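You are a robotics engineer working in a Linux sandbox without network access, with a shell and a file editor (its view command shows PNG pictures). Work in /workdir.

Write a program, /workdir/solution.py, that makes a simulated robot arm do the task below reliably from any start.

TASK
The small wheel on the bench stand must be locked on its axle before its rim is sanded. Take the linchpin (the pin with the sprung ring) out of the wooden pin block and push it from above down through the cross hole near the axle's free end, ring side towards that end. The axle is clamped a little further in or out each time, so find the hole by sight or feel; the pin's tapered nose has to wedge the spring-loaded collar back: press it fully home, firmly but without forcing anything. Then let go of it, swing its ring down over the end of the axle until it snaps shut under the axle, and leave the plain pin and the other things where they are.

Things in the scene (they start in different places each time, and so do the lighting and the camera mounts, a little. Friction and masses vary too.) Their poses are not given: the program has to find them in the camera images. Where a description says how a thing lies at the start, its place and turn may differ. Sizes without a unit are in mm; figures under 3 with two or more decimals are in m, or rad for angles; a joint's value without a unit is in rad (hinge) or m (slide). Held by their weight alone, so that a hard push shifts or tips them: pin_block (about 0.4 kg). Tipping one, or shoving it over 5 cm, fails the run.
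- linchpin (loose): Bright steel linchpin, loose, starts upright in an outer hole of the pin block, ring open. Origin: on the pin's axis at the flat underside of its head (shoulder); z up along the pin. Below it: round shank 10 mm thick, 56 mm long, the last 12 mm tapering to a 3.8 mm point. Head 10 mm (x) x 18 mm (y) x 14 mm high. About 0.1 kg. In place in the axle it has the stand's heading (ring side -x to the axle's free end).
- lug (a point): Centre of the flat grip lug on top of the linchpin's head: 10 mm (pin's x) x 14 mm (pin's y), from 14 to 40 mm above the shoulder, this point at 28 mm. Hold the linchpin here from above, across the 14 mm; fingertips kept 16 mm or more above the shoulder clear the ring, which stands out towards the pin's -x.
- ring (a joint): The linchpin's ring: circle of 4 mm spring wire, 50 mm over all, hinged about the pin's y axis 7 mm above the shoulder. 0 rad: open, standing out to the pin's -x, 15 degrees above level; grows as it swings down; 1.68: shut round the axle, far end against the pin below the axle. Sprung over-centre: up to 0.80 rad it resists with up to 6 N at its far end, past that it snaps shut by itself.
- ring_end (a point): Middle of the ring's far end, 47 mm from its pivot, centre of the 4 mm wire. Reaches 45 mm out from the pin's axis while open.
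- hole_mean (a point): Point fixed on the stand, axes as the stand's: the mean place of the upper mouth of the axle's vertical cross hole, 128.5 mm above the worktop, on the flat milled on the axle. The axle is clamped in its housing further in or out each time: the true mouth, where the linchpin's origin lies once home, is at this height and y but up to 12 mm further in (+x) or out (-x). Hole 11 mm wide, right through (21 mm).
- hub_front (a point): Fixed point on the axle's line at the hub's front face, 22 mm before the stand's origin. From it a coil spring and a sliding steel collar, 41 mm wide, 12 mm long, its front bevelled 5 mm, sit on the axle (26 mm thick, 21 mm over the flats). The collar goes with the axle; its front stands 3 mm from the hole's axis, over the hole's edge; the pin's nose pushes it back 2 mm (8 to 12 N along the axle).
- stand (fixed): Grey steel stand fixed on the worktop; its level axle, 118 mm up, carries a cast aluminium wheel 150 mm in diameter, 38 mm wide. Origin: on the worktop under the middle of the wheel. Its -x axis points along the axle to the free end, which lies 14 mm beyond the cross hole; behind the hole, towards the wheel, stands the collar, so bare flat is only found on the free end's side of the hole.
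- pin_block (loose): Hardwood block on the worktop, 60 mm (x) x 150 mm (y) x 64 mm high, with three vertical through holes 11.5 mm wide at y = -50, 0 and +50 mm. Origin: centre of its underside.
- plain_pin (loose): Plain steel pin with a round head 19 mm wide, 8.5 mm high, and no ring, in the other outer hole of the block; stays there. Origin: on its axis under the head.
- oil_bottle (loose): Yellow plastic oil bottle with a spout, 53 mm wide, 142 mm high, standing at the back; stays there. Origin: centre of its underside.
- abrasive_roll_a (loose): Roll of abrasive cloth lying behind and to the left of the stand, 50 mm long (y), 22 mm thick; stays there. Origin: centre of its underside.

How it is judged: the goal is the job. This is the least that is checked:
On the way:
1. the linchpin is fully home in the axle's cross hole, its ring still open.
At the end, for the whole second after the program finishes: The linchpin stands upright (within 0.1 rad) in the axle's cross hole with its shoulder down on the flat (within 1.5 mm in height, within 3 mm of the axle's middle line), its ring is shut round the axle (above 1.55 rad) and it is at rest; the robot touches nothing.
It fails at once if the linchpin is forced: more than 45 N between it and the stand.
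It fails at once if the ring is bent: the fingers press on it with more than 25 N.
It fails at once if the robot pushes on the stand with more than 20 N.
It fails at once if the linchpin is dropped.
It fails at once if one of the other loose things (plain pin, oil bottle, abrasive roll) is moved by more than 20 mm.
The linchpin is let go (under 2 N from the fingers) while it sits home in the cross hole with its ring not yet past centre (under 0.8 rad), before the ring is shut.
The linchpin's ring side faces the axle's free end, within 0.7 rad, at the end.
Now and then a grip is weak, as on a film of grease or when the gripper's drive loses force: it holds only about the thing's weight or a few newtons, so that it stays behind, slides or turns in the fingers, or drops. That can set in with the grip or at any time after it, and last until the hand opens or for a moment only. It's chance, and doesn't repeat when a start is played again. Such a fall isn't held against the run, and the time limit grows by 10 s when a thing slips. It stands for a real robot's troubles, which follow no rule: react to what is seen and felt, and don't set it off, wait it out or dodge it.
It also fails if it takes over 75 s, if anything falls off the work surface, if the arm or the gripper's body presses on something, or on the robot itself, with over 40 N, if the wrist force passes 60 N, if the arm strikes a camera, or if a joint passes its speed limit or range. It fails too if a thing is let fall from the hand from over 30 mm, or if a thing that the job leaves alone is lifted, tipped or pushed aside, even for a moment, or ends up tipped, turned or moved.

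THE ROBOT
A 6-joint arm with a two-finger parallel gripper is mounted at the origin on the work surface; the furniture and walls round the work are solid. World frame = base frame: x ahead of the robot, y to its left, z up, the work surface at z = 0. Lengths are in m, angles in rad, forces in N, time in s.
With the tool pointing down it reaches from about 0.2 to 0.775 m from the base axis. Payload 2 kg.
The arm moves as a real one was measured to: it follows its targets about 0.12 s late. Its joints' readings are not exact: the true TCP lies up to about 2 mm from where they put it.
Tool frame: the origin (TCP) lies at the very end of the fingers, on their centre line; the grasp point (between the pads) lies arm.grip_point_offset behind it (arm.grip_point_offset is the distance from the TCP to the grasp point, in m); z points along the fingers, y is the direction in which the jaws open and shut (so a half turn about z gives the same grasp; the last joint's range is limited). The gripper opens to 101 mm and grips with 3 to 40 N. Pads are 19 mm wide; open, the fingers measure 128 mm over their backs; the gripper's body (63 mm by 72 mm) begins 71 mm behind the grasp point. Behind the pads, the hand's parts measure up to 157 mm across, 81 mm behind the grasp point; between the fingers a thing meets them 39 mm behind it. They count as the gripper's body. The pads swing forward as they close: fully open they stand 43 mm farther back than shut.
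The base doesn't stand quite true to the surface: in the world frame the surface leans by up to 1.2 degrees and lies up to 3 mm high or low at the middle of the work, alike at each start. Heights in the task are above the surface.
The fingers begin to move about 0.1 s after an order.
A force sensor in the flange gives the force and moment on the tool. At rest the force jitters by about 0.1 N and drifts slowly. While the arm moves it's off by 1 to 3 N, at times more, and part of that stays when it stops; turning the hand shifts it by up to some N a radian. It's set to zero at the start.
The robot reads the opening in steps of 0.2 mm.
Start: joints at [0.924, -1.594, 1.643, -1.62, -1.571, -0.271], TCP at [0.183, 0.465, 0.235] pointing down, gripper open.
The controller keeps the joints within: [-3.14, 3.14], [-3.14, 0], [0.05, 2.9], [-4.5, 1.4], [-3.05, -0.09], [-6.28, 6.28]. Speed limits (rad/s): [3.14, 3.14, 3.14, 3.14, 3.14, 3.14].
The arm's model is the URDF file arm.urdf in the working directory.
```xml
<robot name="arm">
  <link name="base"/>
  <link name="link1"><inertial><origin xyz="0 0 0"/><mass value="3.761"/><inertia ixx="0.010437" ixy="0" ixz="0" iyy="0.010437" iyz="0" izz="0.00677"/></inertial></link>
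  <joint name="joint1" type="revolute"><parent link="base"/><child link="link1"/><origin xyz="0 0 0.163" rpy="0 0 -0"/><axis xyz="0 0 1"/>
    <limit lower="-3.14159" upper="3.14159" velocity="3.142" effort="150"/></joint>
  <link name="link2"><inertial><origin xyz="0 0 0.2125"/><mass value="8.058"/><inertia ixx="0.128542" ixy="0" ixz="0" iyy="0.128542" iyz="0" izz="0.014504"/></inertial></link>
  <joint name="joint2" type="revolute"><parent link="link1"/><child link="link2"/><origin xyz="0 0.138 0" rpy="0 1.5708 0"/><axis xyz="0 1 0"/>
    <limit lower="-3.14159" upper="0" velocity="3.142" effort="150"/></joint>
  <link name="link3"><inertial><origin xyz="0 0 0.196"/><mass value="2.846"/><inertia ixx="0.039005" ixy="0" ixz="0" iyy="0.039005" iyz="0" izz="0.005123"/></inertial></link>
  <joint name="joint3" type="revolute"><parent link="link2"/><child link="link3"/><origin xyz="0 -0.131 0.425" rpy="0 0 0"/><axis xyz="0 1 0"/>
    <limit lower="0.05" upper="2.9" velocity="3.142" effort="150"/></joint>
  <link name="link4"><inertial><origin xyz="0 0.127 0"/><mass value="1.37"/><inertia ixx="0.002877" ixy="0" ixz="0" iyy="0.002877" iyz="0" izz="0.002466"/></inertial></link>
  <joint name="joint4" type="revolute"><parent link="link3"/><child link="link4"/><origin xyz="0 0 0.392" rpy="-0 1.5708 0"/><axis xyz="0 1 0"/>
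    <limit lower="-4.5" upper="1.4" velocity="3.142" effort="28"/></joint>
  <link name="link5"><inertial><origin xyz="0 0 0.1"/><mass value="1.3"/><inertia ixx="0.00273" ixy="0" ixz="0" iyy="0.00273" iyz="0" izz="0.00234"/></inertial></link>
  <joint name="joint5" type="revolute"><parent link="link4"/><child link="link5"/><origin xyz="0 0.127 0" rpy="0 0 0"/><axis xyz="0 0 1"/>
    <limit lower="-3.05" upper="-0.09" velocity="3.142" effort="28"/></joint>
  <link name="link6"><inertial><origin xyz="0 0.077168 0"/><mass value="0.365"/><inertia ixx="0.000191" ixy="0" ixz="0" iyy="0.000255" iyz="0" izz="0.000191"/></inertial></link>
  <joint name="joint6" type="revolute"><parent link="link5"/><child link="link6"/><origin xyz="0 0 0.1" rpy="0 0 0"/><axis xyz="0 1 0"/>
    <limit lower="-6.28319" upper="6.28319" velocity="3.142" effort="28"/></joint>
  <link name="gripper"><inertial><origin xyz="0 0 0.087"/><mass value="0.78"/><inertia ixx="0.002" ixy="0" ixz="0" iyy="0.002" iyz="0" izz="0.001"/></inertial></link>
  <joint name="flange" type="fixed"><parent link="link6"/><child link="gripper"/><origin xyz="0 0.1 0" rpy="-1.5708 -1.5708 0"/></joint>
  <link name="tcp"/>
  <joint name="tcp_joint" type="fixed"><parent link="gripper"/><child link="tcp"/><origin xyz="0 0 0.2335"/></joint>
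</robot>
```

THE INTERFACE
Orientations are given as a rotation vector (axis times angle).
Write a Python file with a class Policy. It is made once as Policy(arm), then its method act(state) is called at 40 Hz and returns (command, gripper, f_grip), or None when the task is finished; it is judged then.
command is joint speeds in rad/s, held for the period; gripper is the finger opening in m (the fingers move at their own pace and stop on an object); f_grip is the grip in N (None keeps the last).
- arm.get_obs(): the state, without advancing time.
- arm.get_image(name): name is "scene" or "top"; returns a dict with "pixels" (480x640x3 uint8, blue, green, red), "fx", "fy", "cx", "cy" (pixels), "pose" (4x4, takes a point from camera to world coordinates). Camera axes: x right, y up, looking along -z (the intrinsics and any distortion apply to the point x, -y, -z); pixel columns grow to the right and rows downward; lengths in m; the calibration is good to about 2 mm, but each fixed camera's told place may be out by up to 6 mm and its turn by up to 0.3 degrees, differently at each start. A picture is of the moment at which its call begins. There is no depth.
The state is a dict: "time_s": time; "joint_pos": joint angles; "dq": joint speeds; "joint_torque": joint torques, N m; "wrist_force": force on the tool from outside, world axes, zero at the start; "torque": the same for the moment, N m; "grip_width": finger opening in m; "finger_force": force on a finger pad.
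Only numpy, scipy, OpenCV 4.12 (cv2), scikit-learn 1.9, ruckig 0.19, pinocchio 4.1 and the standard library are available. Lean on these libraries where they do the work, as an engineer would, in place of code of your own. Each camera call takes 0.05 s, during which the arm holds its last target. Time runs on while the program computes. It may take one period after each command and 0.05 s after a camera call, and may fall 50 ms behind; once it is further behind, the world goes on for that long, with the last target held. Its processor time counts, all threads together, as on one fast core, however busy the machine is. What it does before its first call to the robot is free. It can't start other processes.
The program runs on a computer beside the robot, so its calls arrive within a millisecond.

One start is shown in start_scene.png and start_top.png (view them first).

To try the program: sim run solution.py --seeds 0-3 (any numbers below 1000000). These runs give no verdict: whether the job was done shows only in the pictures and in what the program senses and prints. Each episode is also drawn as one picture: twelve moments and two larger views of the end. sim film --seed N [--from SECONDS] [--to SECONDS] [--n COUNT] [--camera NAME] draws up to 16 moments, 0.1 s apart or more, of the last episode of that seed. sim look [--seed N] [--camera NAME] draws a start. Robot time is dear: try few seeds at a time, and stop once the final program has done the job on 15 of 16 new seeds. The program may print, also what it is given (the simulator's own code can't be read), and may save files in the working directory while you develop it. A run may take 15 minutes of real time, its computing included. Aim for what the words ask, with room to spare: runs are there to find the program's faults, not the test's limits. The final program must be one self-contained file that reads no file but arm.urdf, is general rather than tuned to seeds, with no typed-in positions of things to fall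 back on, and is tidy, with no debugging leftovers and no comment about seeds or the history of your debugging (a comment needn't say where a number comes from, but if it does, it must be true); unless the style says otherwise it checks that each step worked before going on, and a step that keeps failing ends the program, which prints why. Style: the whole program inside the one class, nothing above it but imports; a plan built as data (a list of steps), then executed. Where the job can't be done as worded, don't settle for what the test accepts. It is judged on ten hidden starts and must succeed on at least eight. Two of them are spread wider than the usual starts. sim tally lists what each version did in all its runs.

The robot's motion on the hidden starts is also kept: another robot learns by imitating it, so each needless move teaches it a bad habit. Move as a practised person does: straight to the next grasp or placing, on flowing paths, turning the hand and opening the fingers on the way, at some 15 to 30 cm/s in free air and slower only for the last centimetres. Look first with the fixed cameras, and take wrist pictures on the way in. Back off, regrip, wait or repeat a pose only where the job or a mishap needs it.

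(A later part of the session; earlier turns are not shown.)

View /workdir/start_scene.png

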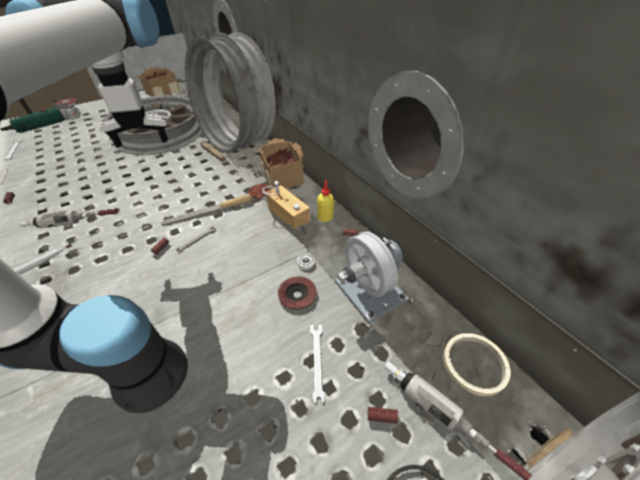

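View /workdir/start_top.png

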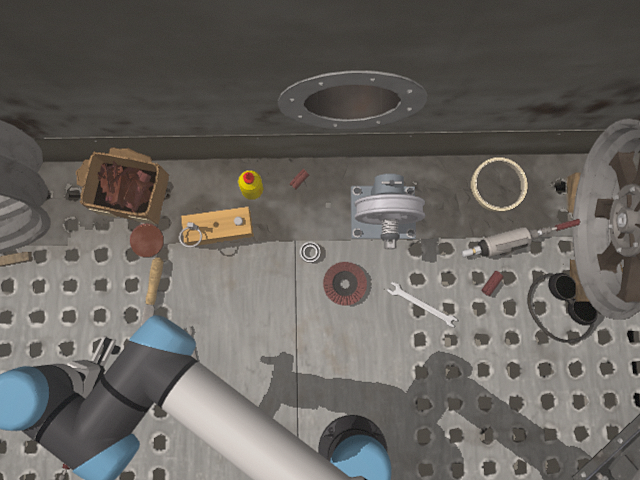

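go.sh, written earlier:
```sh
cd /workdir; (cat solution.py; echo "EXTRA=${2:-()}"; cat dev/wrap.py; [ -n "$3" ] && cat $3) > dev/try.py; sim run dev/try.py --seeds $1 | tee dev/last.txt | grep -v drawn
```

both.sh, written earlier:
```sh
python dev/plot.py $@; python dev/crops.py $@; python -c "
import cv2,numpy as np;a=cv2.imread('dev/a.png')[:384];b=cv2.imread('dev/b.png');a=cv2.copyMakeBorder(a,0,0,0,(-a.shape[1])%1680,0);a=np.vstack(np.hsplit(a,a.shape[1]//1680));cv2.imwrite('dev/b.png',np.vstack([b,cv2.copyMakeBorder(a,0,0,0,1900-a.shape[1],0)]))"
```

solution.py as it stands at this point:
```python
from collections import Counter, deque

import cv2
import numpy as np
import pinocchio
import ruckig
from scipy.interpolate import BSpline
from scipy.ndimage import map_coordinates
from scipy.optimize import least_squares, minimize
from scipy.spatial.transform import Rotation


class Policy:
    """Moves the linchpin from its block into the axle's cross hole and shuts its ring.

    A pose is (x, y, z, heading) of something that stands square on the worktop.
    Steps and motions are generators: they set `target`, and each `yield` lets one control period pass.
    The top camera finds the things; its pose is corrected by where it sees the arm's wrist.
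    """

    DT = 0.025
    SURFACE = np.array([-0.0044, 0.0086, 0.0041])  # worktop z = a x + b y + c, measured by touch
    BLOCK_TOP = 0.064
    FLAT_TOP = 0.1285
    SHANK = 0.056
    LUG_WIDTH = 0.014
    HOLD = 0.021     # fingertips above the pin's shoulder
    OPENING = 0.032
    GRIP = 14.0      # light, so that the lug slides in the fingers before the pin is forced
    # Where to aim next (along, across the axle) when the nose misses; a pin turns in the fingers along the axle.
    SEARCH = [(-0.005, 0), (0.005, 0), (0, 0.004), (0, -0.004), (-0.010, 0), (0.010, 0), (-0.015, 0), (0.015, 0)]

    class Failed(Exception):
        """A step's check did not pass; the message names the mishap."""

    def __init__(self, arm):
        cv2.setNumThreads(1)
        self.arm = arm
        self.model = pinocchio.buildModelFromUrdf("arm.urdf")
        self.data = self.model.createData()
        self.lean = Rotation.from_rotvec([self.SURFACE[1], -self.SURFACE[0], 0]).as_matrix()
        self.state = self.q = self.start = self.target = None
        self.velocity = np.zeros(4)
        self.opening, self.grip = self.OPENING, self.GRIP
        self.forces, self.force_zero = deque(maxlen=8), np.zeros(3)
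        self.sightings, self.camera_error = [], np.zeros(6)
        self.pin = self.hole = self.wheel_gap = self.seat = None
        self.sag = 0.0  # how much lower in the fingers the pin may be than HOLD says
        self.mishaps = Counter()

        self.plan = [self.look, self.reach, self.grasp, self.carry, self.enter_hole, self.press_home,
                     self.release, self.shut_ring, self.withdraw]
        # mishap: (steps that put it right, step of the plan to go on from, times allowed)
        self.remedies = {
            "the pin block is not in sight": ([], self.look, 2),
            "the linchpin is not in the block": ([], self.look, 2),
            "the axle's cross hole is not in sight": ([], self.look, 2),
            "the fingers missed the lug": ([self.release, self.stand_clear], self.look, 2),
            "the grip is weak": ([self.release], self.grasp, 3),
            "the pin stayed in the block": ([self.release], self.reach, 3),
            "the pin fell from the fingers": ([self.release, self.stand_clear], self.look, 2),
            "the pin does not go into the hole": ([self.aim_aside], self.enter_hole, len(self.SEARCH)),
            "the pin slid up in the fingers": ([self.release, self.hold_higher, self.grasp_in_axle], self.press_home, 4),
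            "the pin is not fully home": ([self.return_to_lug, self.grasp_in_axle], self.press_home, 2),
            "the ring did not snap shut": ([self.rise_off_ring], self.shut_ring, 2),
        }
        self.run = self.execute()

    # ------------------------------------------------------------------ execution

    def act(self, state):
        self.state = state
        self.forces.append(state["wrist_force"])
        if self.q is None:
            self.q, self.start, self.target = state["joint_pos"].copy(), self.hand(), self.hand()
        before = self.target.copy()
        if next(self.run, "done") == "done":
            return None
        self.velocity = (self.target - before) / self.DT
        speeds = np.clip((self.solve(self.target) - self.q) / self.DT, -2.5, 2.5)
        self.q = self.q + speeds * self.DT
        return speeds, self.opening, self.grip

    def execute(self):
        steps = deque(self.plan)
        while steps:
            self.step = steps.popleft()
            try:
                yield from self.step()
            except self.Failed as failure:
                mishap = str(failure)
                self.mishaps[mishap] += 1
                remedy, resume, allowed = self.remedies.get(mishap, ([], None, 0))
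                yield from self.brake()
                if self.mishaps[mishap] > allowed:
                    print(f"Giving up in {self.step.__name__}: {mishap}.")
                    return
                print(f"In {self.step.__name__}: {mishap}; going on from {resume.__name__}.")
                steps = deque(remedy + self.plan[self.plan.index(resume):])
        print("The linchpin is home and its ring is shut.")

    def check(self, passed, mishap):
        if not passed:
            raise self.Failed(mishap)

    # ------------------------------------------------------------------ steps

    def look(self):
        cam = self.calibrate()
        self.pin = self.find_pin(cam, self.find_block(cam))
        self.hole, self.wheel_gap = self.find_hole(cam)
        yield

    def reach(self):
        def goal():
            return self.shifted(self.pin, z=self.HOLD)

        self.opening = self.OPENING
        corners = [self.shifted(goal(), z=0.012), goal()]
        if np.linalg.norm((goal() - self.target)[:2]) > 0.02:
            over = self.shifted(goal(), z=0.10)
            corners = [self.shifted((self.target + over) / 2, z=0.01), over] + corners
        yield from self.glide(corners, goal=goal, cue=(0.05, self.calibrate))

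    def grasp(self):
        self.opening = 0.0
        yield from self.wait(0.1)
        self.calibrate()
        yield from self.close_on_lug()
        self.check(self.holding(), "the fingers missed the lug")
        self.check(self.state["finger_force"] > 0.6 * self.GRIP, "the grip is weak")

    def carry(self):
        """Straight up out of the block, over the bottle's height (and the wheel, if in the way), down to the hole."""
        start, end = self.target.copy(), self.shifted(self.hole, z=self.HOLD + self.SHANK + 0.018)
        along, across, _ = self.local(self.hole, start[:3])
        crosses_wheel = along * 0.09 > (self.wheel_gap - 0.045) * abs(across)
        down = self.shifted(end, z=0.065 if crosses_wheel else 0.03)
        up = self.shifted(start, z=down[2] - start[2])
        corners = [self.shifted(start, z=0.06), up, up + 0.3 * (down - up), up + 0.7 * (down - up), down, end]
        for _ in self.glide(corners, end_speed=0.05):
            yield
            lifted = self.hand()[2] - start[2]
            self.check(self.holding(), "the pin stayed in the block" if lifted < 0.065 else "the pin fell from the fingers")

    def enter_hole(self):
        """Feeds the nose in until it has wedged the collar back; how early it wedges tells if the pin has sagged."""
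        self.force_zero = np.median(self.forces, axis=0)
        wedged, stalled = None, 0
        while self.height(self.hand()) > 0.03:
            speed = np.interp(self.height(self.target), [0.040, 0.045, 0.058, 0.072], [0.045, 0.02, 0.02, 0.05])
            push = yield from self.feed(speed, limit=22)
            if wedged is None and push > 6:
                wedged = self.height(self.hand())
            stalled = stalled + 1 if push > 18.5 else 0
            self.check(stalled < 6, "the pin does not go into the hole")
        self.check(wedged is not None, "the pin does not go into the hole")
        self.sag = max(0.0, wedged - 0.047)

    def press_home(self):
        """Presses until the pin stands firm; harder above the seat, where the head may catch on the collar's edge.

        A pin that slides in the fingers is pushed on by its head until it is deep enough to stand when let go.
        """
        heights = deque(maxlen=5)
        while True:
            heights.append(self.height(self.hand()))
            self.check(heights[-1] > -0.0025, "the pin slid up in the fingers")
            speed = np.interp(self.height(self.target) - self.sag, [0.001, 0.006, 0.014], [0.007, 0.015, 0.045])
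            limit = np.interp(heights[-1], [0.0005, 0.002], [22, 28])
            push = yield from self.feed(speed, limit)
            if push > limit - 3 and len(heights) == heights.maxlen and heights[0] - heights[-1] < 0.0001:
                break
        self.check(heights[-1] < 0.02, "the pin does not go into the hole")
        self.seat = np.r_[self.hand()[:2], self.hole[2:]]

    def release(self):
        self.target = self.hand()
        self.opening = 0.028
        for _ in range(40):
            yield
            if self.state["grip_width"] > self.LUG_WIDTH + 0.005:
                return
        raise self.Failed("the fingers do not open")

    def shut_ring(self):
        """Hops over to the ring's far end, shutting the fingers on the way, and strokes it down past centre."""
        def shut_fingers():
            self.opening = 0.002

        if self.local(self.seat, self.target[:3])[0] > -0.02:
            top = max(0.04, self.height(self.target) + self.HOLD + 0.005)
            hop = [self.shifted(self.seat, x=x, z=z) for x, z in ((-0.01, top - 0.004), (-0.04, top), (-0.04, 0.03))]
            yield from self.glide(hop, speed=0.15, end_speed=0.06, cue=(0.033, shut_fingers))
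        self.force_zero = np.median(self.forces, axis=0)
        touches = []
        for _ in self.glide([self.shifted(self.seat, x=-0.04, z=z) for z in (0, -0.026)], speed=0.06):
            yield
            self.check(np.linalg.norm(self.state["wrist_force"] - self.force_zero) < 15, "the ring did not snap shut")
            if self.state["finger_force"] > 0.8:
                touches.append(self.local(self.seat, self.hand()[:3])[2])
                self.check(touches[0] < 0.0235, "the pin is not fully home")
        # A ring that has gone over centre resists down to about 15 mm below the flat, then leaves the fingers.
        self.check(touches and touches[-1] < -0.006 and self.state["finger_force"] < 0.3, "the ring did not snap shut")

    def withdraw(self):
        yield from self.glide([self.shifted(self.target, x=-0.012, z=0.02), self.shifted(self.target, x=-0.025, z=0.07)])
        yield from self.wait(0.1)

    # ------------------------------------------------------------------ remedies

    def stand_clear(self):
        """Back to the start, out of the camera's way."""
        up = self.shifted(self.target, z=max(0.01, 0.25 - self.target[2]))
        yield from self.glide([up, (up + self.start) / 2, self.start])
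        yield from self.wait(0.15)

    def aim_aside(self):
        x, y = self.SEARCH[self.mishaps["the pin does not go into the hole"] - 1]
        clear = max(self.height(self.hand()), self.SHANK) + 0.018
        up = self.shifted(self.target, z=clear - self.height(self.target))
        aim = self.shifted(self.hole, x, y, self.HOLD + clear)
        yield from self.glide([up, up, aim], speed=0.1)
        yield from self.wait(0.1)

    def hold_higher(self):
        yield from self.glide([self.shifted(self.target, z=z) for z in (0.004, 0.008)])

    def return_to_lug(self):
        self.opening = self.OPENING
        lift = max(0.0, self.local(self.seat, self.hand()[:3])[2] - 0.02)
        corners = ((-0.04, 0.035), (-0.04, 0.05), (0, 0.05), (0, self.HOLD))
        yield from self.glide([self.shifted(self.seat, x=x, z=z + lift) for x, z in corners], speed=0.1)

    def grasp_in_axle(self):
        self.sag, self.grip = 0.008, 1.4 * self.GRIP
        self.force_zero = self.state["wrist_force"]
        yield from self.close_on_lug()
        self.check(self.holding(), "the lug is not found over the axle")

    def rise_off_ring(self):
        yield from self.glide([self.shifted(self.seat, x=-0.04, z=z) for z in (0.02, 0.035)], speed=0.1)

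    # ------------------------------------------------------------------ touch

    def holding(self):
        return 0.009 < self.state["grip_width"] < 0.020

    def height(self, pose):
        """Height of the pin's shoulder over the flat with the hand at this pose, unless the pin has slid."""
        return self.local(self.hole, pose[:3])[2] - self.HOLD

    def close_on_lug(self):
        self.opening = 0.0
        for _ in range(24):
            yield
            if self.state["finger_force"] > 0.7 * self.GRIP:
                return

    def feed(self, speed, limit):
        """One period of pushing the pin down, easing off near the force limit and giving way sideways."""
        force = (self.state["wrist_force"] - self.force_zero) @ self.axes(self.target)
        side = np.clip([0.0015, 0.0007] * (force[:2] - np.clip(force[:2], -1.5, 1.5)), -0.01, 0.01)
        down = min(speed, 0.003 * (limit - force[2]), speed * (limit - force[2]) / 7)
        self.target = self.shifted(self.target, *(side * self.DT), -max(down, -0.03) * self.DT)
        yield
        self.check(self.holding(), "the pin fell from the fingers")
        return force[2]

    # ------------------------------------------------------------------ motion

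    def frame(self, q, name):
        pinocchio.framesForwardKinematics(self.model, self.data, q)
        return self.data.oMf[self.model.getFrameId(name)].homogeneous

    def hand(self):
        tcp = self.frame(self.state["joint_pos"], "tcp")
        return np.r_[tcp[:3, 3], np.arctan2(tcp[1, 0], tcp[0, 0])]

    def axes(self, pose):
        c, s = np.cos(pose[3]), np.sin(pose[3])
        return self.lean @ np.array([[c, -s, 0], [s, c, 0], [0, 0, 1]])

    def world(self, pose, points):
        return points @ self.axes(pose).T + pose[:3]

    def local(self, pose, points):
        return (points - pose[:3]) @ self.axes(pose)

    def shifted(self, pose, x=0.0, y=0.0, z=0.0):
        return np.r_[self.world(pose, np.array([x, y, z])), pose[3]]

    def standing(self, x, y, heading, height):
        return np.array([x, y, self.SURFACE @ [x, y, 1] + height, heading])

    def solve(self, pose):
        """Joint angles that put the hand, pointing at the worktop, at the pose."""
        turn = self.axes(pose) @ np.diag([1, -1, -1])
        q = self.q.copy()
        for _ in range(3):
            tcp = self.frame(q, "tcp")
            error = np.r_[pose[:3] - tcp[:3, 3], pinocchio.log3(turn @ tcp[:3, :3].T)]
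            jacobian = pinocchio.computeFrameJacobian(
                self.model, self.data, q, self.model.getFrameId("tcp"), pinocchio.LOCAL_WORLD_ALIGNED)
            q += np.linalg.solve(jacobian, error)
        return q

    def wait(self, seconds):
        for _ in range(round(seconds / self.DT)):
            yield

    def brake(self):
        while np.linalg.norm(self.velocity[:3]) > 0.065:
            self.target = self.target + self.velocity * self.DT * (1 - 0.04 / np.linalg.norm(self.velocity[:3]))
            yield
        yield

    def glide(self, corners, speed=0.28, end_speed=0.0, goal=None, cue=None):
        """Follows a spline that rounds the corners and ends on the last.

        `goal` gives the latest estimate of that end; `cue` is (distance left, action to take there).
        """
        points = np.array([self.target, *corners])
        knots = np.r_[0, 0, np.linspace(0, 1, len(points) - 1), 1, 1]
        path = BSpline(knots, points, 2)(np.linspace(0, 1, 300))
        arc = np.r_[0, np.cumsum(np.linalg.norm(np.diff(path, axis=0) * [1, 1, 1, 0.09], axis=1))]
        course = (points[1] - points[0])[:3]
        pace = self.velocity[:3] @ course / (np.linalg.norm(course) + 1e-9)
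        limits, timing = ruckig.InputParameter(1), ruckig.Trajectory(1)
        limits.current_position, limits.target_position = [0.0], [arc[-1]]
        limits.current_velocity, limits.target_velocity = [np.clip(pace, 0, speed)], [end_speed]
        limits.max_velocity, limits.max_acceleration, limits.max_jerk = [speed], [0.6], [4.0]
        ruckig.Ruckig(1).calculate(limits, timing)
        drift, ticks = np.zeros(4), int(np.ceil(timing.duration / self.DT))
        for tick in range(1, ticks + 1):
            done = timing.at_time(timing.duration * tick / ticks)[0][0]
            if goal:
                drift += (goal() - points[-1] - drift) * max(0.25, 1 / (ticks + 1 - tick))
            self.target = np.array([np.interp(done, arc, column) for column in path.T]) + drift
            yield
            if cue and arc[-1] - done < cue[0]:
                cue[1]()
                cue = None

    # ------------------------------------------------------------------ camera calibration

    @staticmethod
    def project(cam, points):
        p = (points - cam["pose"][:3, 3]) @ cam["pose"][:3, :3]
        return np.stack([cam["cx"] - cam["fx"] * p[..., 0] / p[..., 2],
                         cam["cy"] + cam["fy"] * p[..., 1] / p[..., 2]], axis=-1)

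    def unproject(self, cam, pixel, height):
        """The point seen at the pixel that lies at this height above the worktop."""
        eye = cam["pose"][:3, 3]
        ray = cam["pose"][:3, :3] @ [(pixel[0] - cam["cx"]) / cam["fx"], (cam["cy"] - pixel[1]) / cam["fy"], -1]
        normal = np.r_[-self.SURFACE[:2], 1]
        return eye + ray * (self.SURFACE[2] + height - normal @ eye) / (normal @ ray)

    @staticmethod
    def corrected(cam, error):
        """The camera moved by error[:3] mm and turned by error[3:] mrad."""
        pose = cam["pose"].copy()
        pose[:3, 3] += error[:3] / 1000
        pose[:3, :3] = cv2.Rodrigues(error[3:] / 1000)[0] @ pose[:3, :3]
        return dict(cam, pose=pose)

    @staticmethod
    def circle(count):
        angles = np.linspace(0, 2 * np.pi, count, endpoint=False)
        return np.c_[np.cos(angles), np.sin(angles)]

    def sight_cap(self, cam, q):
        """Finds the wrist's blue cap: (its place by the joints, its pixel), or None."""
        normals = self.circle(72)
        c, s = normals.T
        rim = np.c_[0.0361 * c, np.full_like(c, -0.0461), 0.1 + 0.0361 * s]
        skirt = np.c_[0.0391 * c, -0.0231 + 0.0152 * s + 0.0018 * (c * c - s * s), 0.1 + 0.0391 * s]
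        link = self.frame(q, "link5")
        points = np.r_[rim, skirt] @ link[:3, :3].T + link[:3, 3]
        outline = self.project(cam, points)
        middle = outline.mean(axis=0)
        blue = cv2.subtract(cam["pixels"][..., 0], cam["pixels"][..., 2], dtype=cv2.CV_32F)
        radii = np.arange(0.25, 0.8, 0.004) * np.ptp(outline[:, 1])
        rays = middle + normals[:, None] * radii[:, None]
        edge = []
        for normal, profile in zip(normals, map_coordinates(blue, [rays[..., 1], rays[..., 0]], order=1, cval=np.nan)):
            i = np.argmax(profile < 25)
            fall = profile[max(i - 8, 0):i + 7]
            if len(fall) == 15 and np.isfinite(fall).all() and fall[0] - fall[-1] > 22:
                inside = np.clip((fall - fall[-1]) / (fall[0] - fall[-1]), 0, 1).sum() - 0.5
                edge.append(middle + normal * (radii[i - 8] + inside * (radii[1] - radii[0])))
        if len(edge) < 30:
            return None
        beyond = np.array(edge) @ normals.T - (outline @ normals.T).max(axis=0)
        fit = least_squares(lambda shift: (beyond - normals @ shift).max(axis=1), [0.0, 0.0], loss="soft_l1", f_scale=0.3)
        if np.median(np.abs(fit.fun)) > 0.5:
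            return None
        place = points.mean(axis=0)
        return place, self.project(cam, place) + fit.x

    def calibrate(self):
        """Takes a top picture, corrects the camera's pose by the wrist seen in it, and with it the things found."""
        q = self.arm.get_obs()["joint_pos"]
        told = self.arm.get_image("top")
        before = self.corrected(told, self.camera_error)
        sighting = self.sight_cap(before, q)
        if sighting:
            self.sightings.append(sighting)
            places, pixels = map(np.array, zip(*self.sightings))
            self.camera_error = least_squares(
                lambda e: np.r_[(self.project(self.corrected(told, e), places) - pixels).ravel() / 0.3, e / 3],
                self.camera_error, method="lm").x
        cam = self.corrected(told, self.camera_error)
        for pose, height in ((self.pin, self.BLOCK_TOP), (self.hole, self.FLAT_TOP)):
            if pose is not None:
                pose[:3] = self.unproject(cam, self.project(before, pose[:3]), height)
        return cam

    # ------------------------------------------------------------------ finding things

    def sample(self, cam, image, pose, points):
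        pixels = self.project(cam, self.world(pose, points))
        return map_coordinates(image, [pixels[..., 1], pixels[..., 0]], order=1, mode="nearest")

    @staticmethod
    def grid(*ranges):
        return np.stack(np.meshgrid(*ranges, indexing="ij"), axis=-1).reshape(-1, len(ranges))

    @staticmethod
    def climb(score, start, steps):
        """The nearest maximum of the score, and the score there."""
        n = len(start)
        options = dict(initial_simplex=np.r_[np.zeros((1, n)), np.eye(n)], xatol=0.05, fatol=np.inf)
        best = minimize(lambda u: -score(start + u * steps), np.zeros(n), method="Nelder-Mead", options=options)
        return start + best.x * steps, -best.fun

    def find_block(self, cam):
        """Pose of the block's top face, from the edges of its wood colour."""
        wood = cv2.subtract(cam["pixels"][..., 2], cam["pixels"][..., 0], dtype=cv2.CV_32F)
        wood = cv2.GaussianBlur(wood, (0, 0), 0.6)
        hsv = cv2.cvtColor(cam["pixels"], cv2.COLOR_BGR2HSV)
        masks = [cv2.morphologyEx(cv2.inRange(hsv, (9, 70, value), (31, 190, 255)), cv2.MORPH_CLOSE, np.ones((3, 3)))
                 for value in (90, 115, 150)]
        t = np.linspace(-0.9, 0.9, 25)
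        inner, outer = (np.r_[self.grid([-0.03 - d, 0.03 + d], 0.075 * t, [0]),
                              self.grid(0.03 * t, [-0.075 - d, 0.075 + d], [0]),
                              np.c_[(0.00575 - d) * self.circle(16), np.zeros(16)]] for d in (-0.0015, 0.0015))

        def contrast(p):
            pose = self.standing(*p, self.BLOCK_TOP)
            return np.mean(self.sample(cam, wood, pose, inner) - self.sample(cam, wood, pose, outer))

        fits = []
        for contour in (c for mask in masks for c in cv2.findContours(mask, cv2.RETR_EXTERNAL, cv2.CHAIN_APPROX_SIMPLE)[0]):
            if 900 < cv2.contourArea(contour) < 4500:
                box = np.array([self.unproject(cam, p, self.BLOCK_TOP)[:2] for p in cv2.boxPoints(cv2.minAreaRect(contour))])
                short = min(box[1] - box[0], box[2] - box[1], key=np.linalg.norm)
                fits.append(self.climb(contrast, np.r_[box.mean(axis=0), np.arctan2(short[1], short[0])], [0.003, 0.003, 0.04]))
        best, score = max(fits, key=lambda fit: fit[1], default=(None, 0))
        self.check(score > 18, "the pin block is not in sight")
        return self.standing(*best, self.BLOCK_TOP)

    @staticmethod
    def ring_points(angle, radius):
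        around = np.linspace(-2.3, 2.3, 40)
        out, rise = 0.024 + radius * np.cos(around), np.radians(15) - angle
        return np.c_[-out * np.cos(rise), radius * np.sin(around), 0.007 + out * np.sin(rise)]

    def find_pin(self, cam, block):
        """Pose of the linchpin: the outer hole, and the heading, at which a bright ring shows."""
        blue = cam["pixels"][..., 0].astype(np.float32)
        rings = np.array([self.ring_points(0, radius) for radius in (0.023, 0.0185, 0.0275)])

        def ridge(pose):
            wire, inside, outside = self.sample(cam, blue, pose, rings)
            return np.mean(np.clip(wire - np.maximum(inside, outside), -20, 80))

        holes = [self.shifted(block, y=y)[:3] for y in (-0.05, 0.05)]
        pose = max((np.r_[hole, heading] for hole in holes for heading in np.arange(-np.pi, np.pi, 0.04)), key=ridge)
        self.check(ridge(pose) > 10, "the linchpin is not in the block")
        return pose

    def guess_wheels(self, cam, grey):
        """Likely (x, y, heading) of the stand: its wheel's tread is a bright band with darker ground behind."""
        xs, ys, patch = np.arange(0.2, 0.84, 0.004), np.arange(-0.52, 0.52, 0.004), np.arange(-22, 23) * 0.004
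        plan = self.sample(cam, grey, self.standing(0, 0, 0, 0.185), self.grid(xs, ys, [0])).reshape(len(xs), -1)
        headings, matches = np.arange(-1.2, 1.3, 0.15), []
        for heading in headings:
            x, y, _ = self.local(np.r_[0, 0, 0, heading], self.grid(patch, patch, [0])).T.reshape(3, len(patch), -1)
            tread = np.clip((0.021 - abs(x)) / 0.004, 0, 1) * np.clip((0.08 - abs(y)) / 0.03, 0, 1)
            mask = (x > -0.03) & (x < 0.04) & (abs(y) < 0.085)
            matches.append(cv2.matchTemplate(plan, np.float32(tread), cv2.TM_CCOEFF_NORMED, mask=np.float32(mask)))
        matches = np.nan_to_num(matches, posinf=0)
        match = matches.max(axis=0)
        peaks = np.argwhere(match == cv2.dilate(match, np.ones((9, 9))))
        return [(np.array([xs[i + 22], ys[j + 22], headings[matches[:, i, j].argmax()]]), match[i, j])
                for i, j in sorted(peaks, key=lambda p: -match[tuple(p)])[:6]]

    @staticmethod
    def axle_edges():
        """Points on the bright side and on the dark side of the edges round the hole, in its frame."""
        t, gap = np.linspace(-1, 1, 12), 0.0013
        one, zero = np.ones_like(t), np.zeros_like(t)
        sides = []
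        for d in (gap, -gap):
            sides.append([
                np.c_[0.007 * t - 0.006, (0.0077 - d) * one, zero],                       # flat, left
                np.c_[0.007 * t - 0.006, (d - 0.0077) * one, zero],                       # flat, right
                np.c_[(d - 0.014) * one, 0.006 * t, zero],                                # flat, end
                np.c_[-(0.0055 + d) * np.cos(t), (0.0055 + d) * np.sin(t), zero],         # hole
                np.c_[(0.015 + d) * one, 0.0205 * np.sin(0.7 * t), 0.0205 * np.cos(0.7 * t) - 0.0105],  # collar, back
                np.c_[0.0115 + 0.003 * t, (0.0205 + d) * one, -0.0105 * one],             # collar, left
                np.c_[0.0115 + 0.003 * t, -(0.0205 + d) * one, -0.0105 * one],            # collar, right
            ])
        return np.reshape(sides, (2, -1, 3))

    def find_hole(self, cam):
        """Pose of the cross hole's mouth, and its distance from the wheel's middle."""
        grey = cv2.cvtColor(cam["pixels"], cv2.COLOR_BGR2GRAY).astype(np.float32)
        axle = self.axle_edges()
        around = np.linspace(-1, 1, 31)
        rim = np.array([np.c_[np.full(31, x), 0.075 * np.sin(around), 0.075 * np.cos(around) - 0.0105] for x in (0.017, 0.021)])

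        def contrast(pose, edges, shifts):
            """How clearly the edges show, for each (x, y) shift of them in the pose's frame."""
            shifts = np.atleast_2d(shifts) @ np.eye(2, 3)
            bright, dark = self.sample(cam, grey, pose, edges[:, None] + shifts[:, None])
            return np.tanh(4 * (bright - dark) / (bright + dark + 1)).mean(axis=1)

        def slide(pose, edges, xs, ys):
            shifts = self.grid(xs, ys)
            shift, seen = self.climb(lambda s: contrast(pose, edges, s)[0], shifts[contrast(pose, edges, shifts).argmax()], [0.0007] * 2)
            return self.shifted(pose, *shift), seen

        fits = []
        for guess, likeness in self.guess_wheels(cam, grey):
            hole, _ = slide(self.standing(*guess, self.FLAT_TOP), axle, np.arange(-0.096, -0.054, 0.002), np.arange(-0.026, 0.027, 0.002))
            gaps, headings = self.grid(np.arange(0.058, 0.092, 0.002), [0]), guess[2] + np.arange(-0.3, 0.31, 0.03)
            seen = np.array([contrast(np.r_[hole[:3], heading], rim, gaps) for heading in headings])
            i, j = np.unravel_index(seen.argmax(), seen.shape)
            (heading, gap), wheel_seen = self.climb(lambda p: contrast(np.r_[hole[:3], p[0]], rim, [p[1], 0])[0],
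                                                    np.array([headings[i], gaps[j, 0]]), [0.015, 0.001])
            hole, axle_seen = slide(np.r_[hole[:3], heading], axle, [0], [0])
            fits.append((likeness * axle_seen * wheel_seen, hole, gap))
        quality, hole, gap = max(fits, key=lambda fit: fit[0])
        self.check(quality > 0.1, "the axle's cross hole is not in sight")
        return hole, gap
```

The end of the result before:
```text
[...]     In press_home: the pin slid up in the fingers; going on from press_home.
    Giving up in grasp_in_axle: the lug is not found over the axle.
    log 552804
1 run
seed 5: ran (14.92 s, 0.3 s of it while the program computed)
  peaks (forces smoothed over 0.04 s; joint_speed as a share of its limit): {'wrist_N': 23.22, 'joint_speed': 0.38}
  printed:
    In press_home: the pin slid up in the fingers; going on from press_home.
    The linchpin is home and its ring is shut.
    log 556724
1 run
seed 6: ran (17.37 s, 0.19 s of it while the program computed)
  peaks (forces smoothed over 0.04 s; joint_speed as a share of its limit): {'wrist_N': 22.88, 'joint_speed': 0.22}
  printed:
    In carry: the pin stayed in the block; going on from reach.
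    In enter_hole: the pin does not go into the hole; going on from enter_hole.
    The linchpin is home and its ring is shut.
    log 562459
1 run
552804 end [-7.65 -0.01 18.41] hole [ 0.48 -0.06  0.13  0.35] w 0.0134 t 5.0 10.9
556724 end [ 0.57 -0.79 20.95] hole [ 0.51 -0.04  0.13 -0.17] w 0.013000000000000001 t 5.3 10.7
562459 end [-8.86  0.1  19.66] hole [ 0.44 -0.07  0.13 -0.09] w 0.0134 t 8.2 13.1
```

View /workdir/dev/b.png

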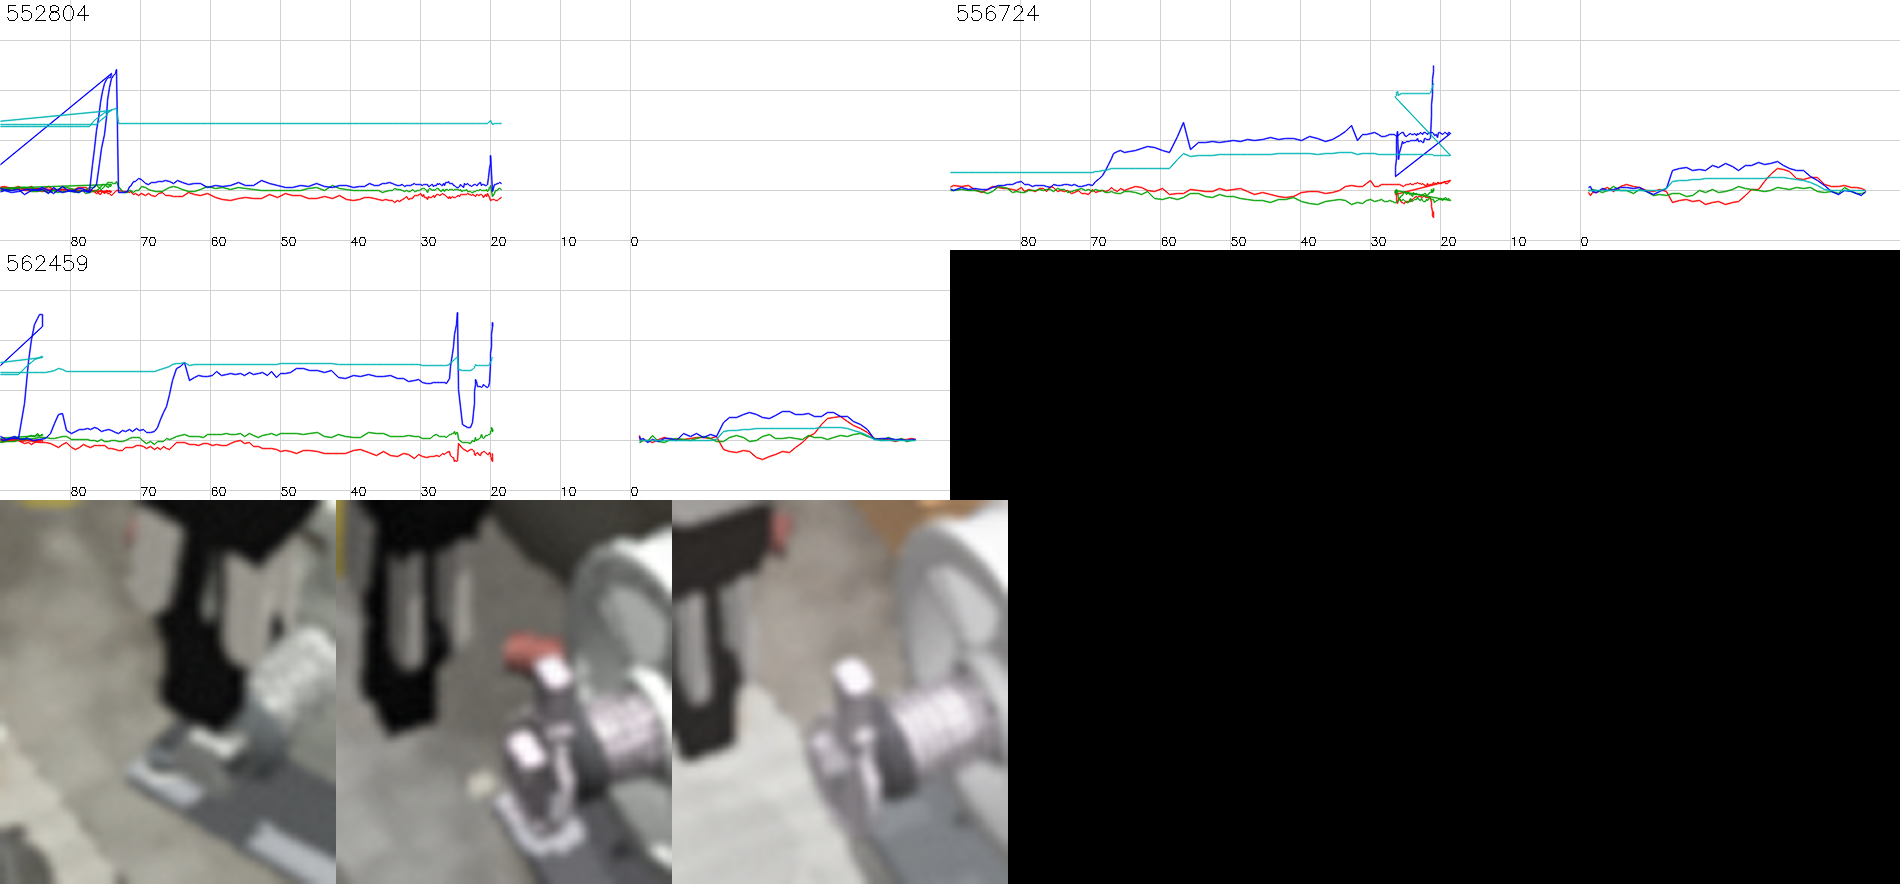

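```bash
cd /workdir; python - <<'E'
s=open('solution.py').read()
a=s.index("    def enter_hole");b=s.index("    def press_home")
s=s[:a]+'''    def enter_hole(self):
        """Feeds the nose in until the collar drags on the shank; how early the drag sets in tells if the pin has sagged."""
        self.force_zero = np.median(self.forces, axis=0)
        self.touched, stalled = None, 0
        while self.height(self.hand()) > 0.028:
            speed = np.interp(self.height(self.target), [0.040, 0.045, 0.058, 0.072], [0.045, 0.02, 0.02, 0.05])
            push = yield from self.feed(speed, limit=22)
            if push < 3:
                self.touched = None
            elif push > 5 and self.touched is None:
                self.touched = self.height(self.hand())
            stalled = stalled + 1 if push > 18.5 else 0
            self.check(stalled < 6, "the pin does not go into the hole")
        self.check(self.touched is not None, "the pin does not go into the hole")
        self.sag = max(0.0, self.touched - 0.047)

'''+s[b:]
s=s.replace('''        x, y = self.SEARCH[self.mishaps["the pin does not go into the hole"] - 1]
''','''        """Lifts the nose and aims anew: outwards if it stopped as high as the collar, else inwards."""
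        on_collar = self.touched is not None and self.touched > self.SHANK + 0.005
        wish = self.aim[0] + (-0.005 if on_collar else 0.005)
        self.aim = min(self.untried, key=lambda aim: np.hypot(aim[0] - wish, 2 * aim[1]))
        self.untried.remove(self.aim)
''')
s=s.replace('''        aim = self.shifted(self.hole, x, y, self.HOLD + clear)
        yield from self.glide([up, up, aim], speed=0.1)''','''        yield from self.glide([up, up, self.shifted(self.hole, *self.aim, self.HOLD + clear)], speed=0.1)''')
s=s.replace("    # Where to aim next (along, across the axle) when the nose misses; a pin turns in the fingers along the axle.\n","    # Where else to aim (along, across the axle) when the nose misses; a pin that turns in the fingers errs along it.\n")
s=s.replace("self.pin = self.hole = self.wheel_gap = self.seat = None\n","self.pin = self.hole = self.wheel_gap = self.seat = None\n        self.aim, self.untried = (0, 0), list(self.SEARCH)\n        self.touched = None  # the pin's height when it met the resistance it is still under\n")
s=s.replace("[22, 28]","[22, 30]")
open('solution.py','w').write(s)
E
sh dev/go.sh 1 '("x",)' dev/f_miss.py; K=$(awk '/log/{print $2}' dev/last.txt); sh dev/go.sh 111,140,151,162 '("x",)'; K="$K $(awk '/log/{print $2}' dev/last.txt)"; sh dev/both.sh $K
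```

View /workdir/dev/b.png

```text
seed 1: ran (18.44 s, 0.24 s of it while the program computed)
  peaks (forces smoothed over 0.04 s; joint_speed as a share of its limit): {'wrist_N': 28.69, 'joint_speed': 0.46}
  printed:
    In carry: the pin stayed in the block; going on from reach.
    In enter_hole: the pin does not go into the hole; going on from enter_hole.
    In press_home: the pin slid up in the fingers; going on from press_home.
    The linchpin is home and its ring is shut.
    log 574668
1 run
seed 111: ran (13.14 s, 0.24 s of it while the program computed)
  peaks (forces smoothed over 0.04 s; joint_speed as a share of its limit): {'wrist_N': 21.67, 'joint_speed': 0.22}
  printed:
    The linchpin is home and its ring is shut.
    log 579467
seed 140: ran (13.17 s, 0.2 s of it while the program computed)
  peaks (forces smoothed over 0.04 s; joint_speed as a share of its limit): {'wrist_N': 23.04, 'joint_speed': 0.22}
  printed:
    The linchpin is home and its ring is shut.
    log 579756
seed 151: ran (15.52 s, 0.19 s of it while the program computed)
  peaks (forces smoothed over 0.04 s; joint_speed as a share of its limit): {'wrist_N': 23.91, 'joint_speed': 0.22}
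  printed:
    In press_home: the pin slid up in the fingers; going on from press_home.
    The linchpin is home and its ring is shut.
    log 582262
seed 162: ran (13.86 s, 0.26 s of it while the program computed)
  peaks (forces smoothed over 0.04 s; joint_speed as a share of its limit): {'wrist_N': 22.43, 'joint_speed': 0.31}
  printed:
    The linchpin is home and its ring is shut.
    log 579699
4 run
574668 end [ 7.83 -1.02 22.43] hole [ 0.48 -0.06  0.13  0.35] w 0.013000000000000001 t 6.9 14.2
579467 end [-0.6  -1.34 20.64] hole [ 0.41 -0.17  0.13  0.11] w 0.0134 t 5.6 8.9
579756 end [ 0.06  0.31 20.48] hole [ 0.5  -0.07  0.13 -0.21] w 0.0134 t 5.5 8.9
582262 end [-0.3  -0.09 20.77] hole [ 0.45 -0.16  0.13  0.13] w 0.013000000000000001 t 5.9 11.3
579699 end [ 0.09 -1.91 20.51] hole [ 0.39 -0.17  0.13  0.24] w 0.0134 t 6.2 9.6
```

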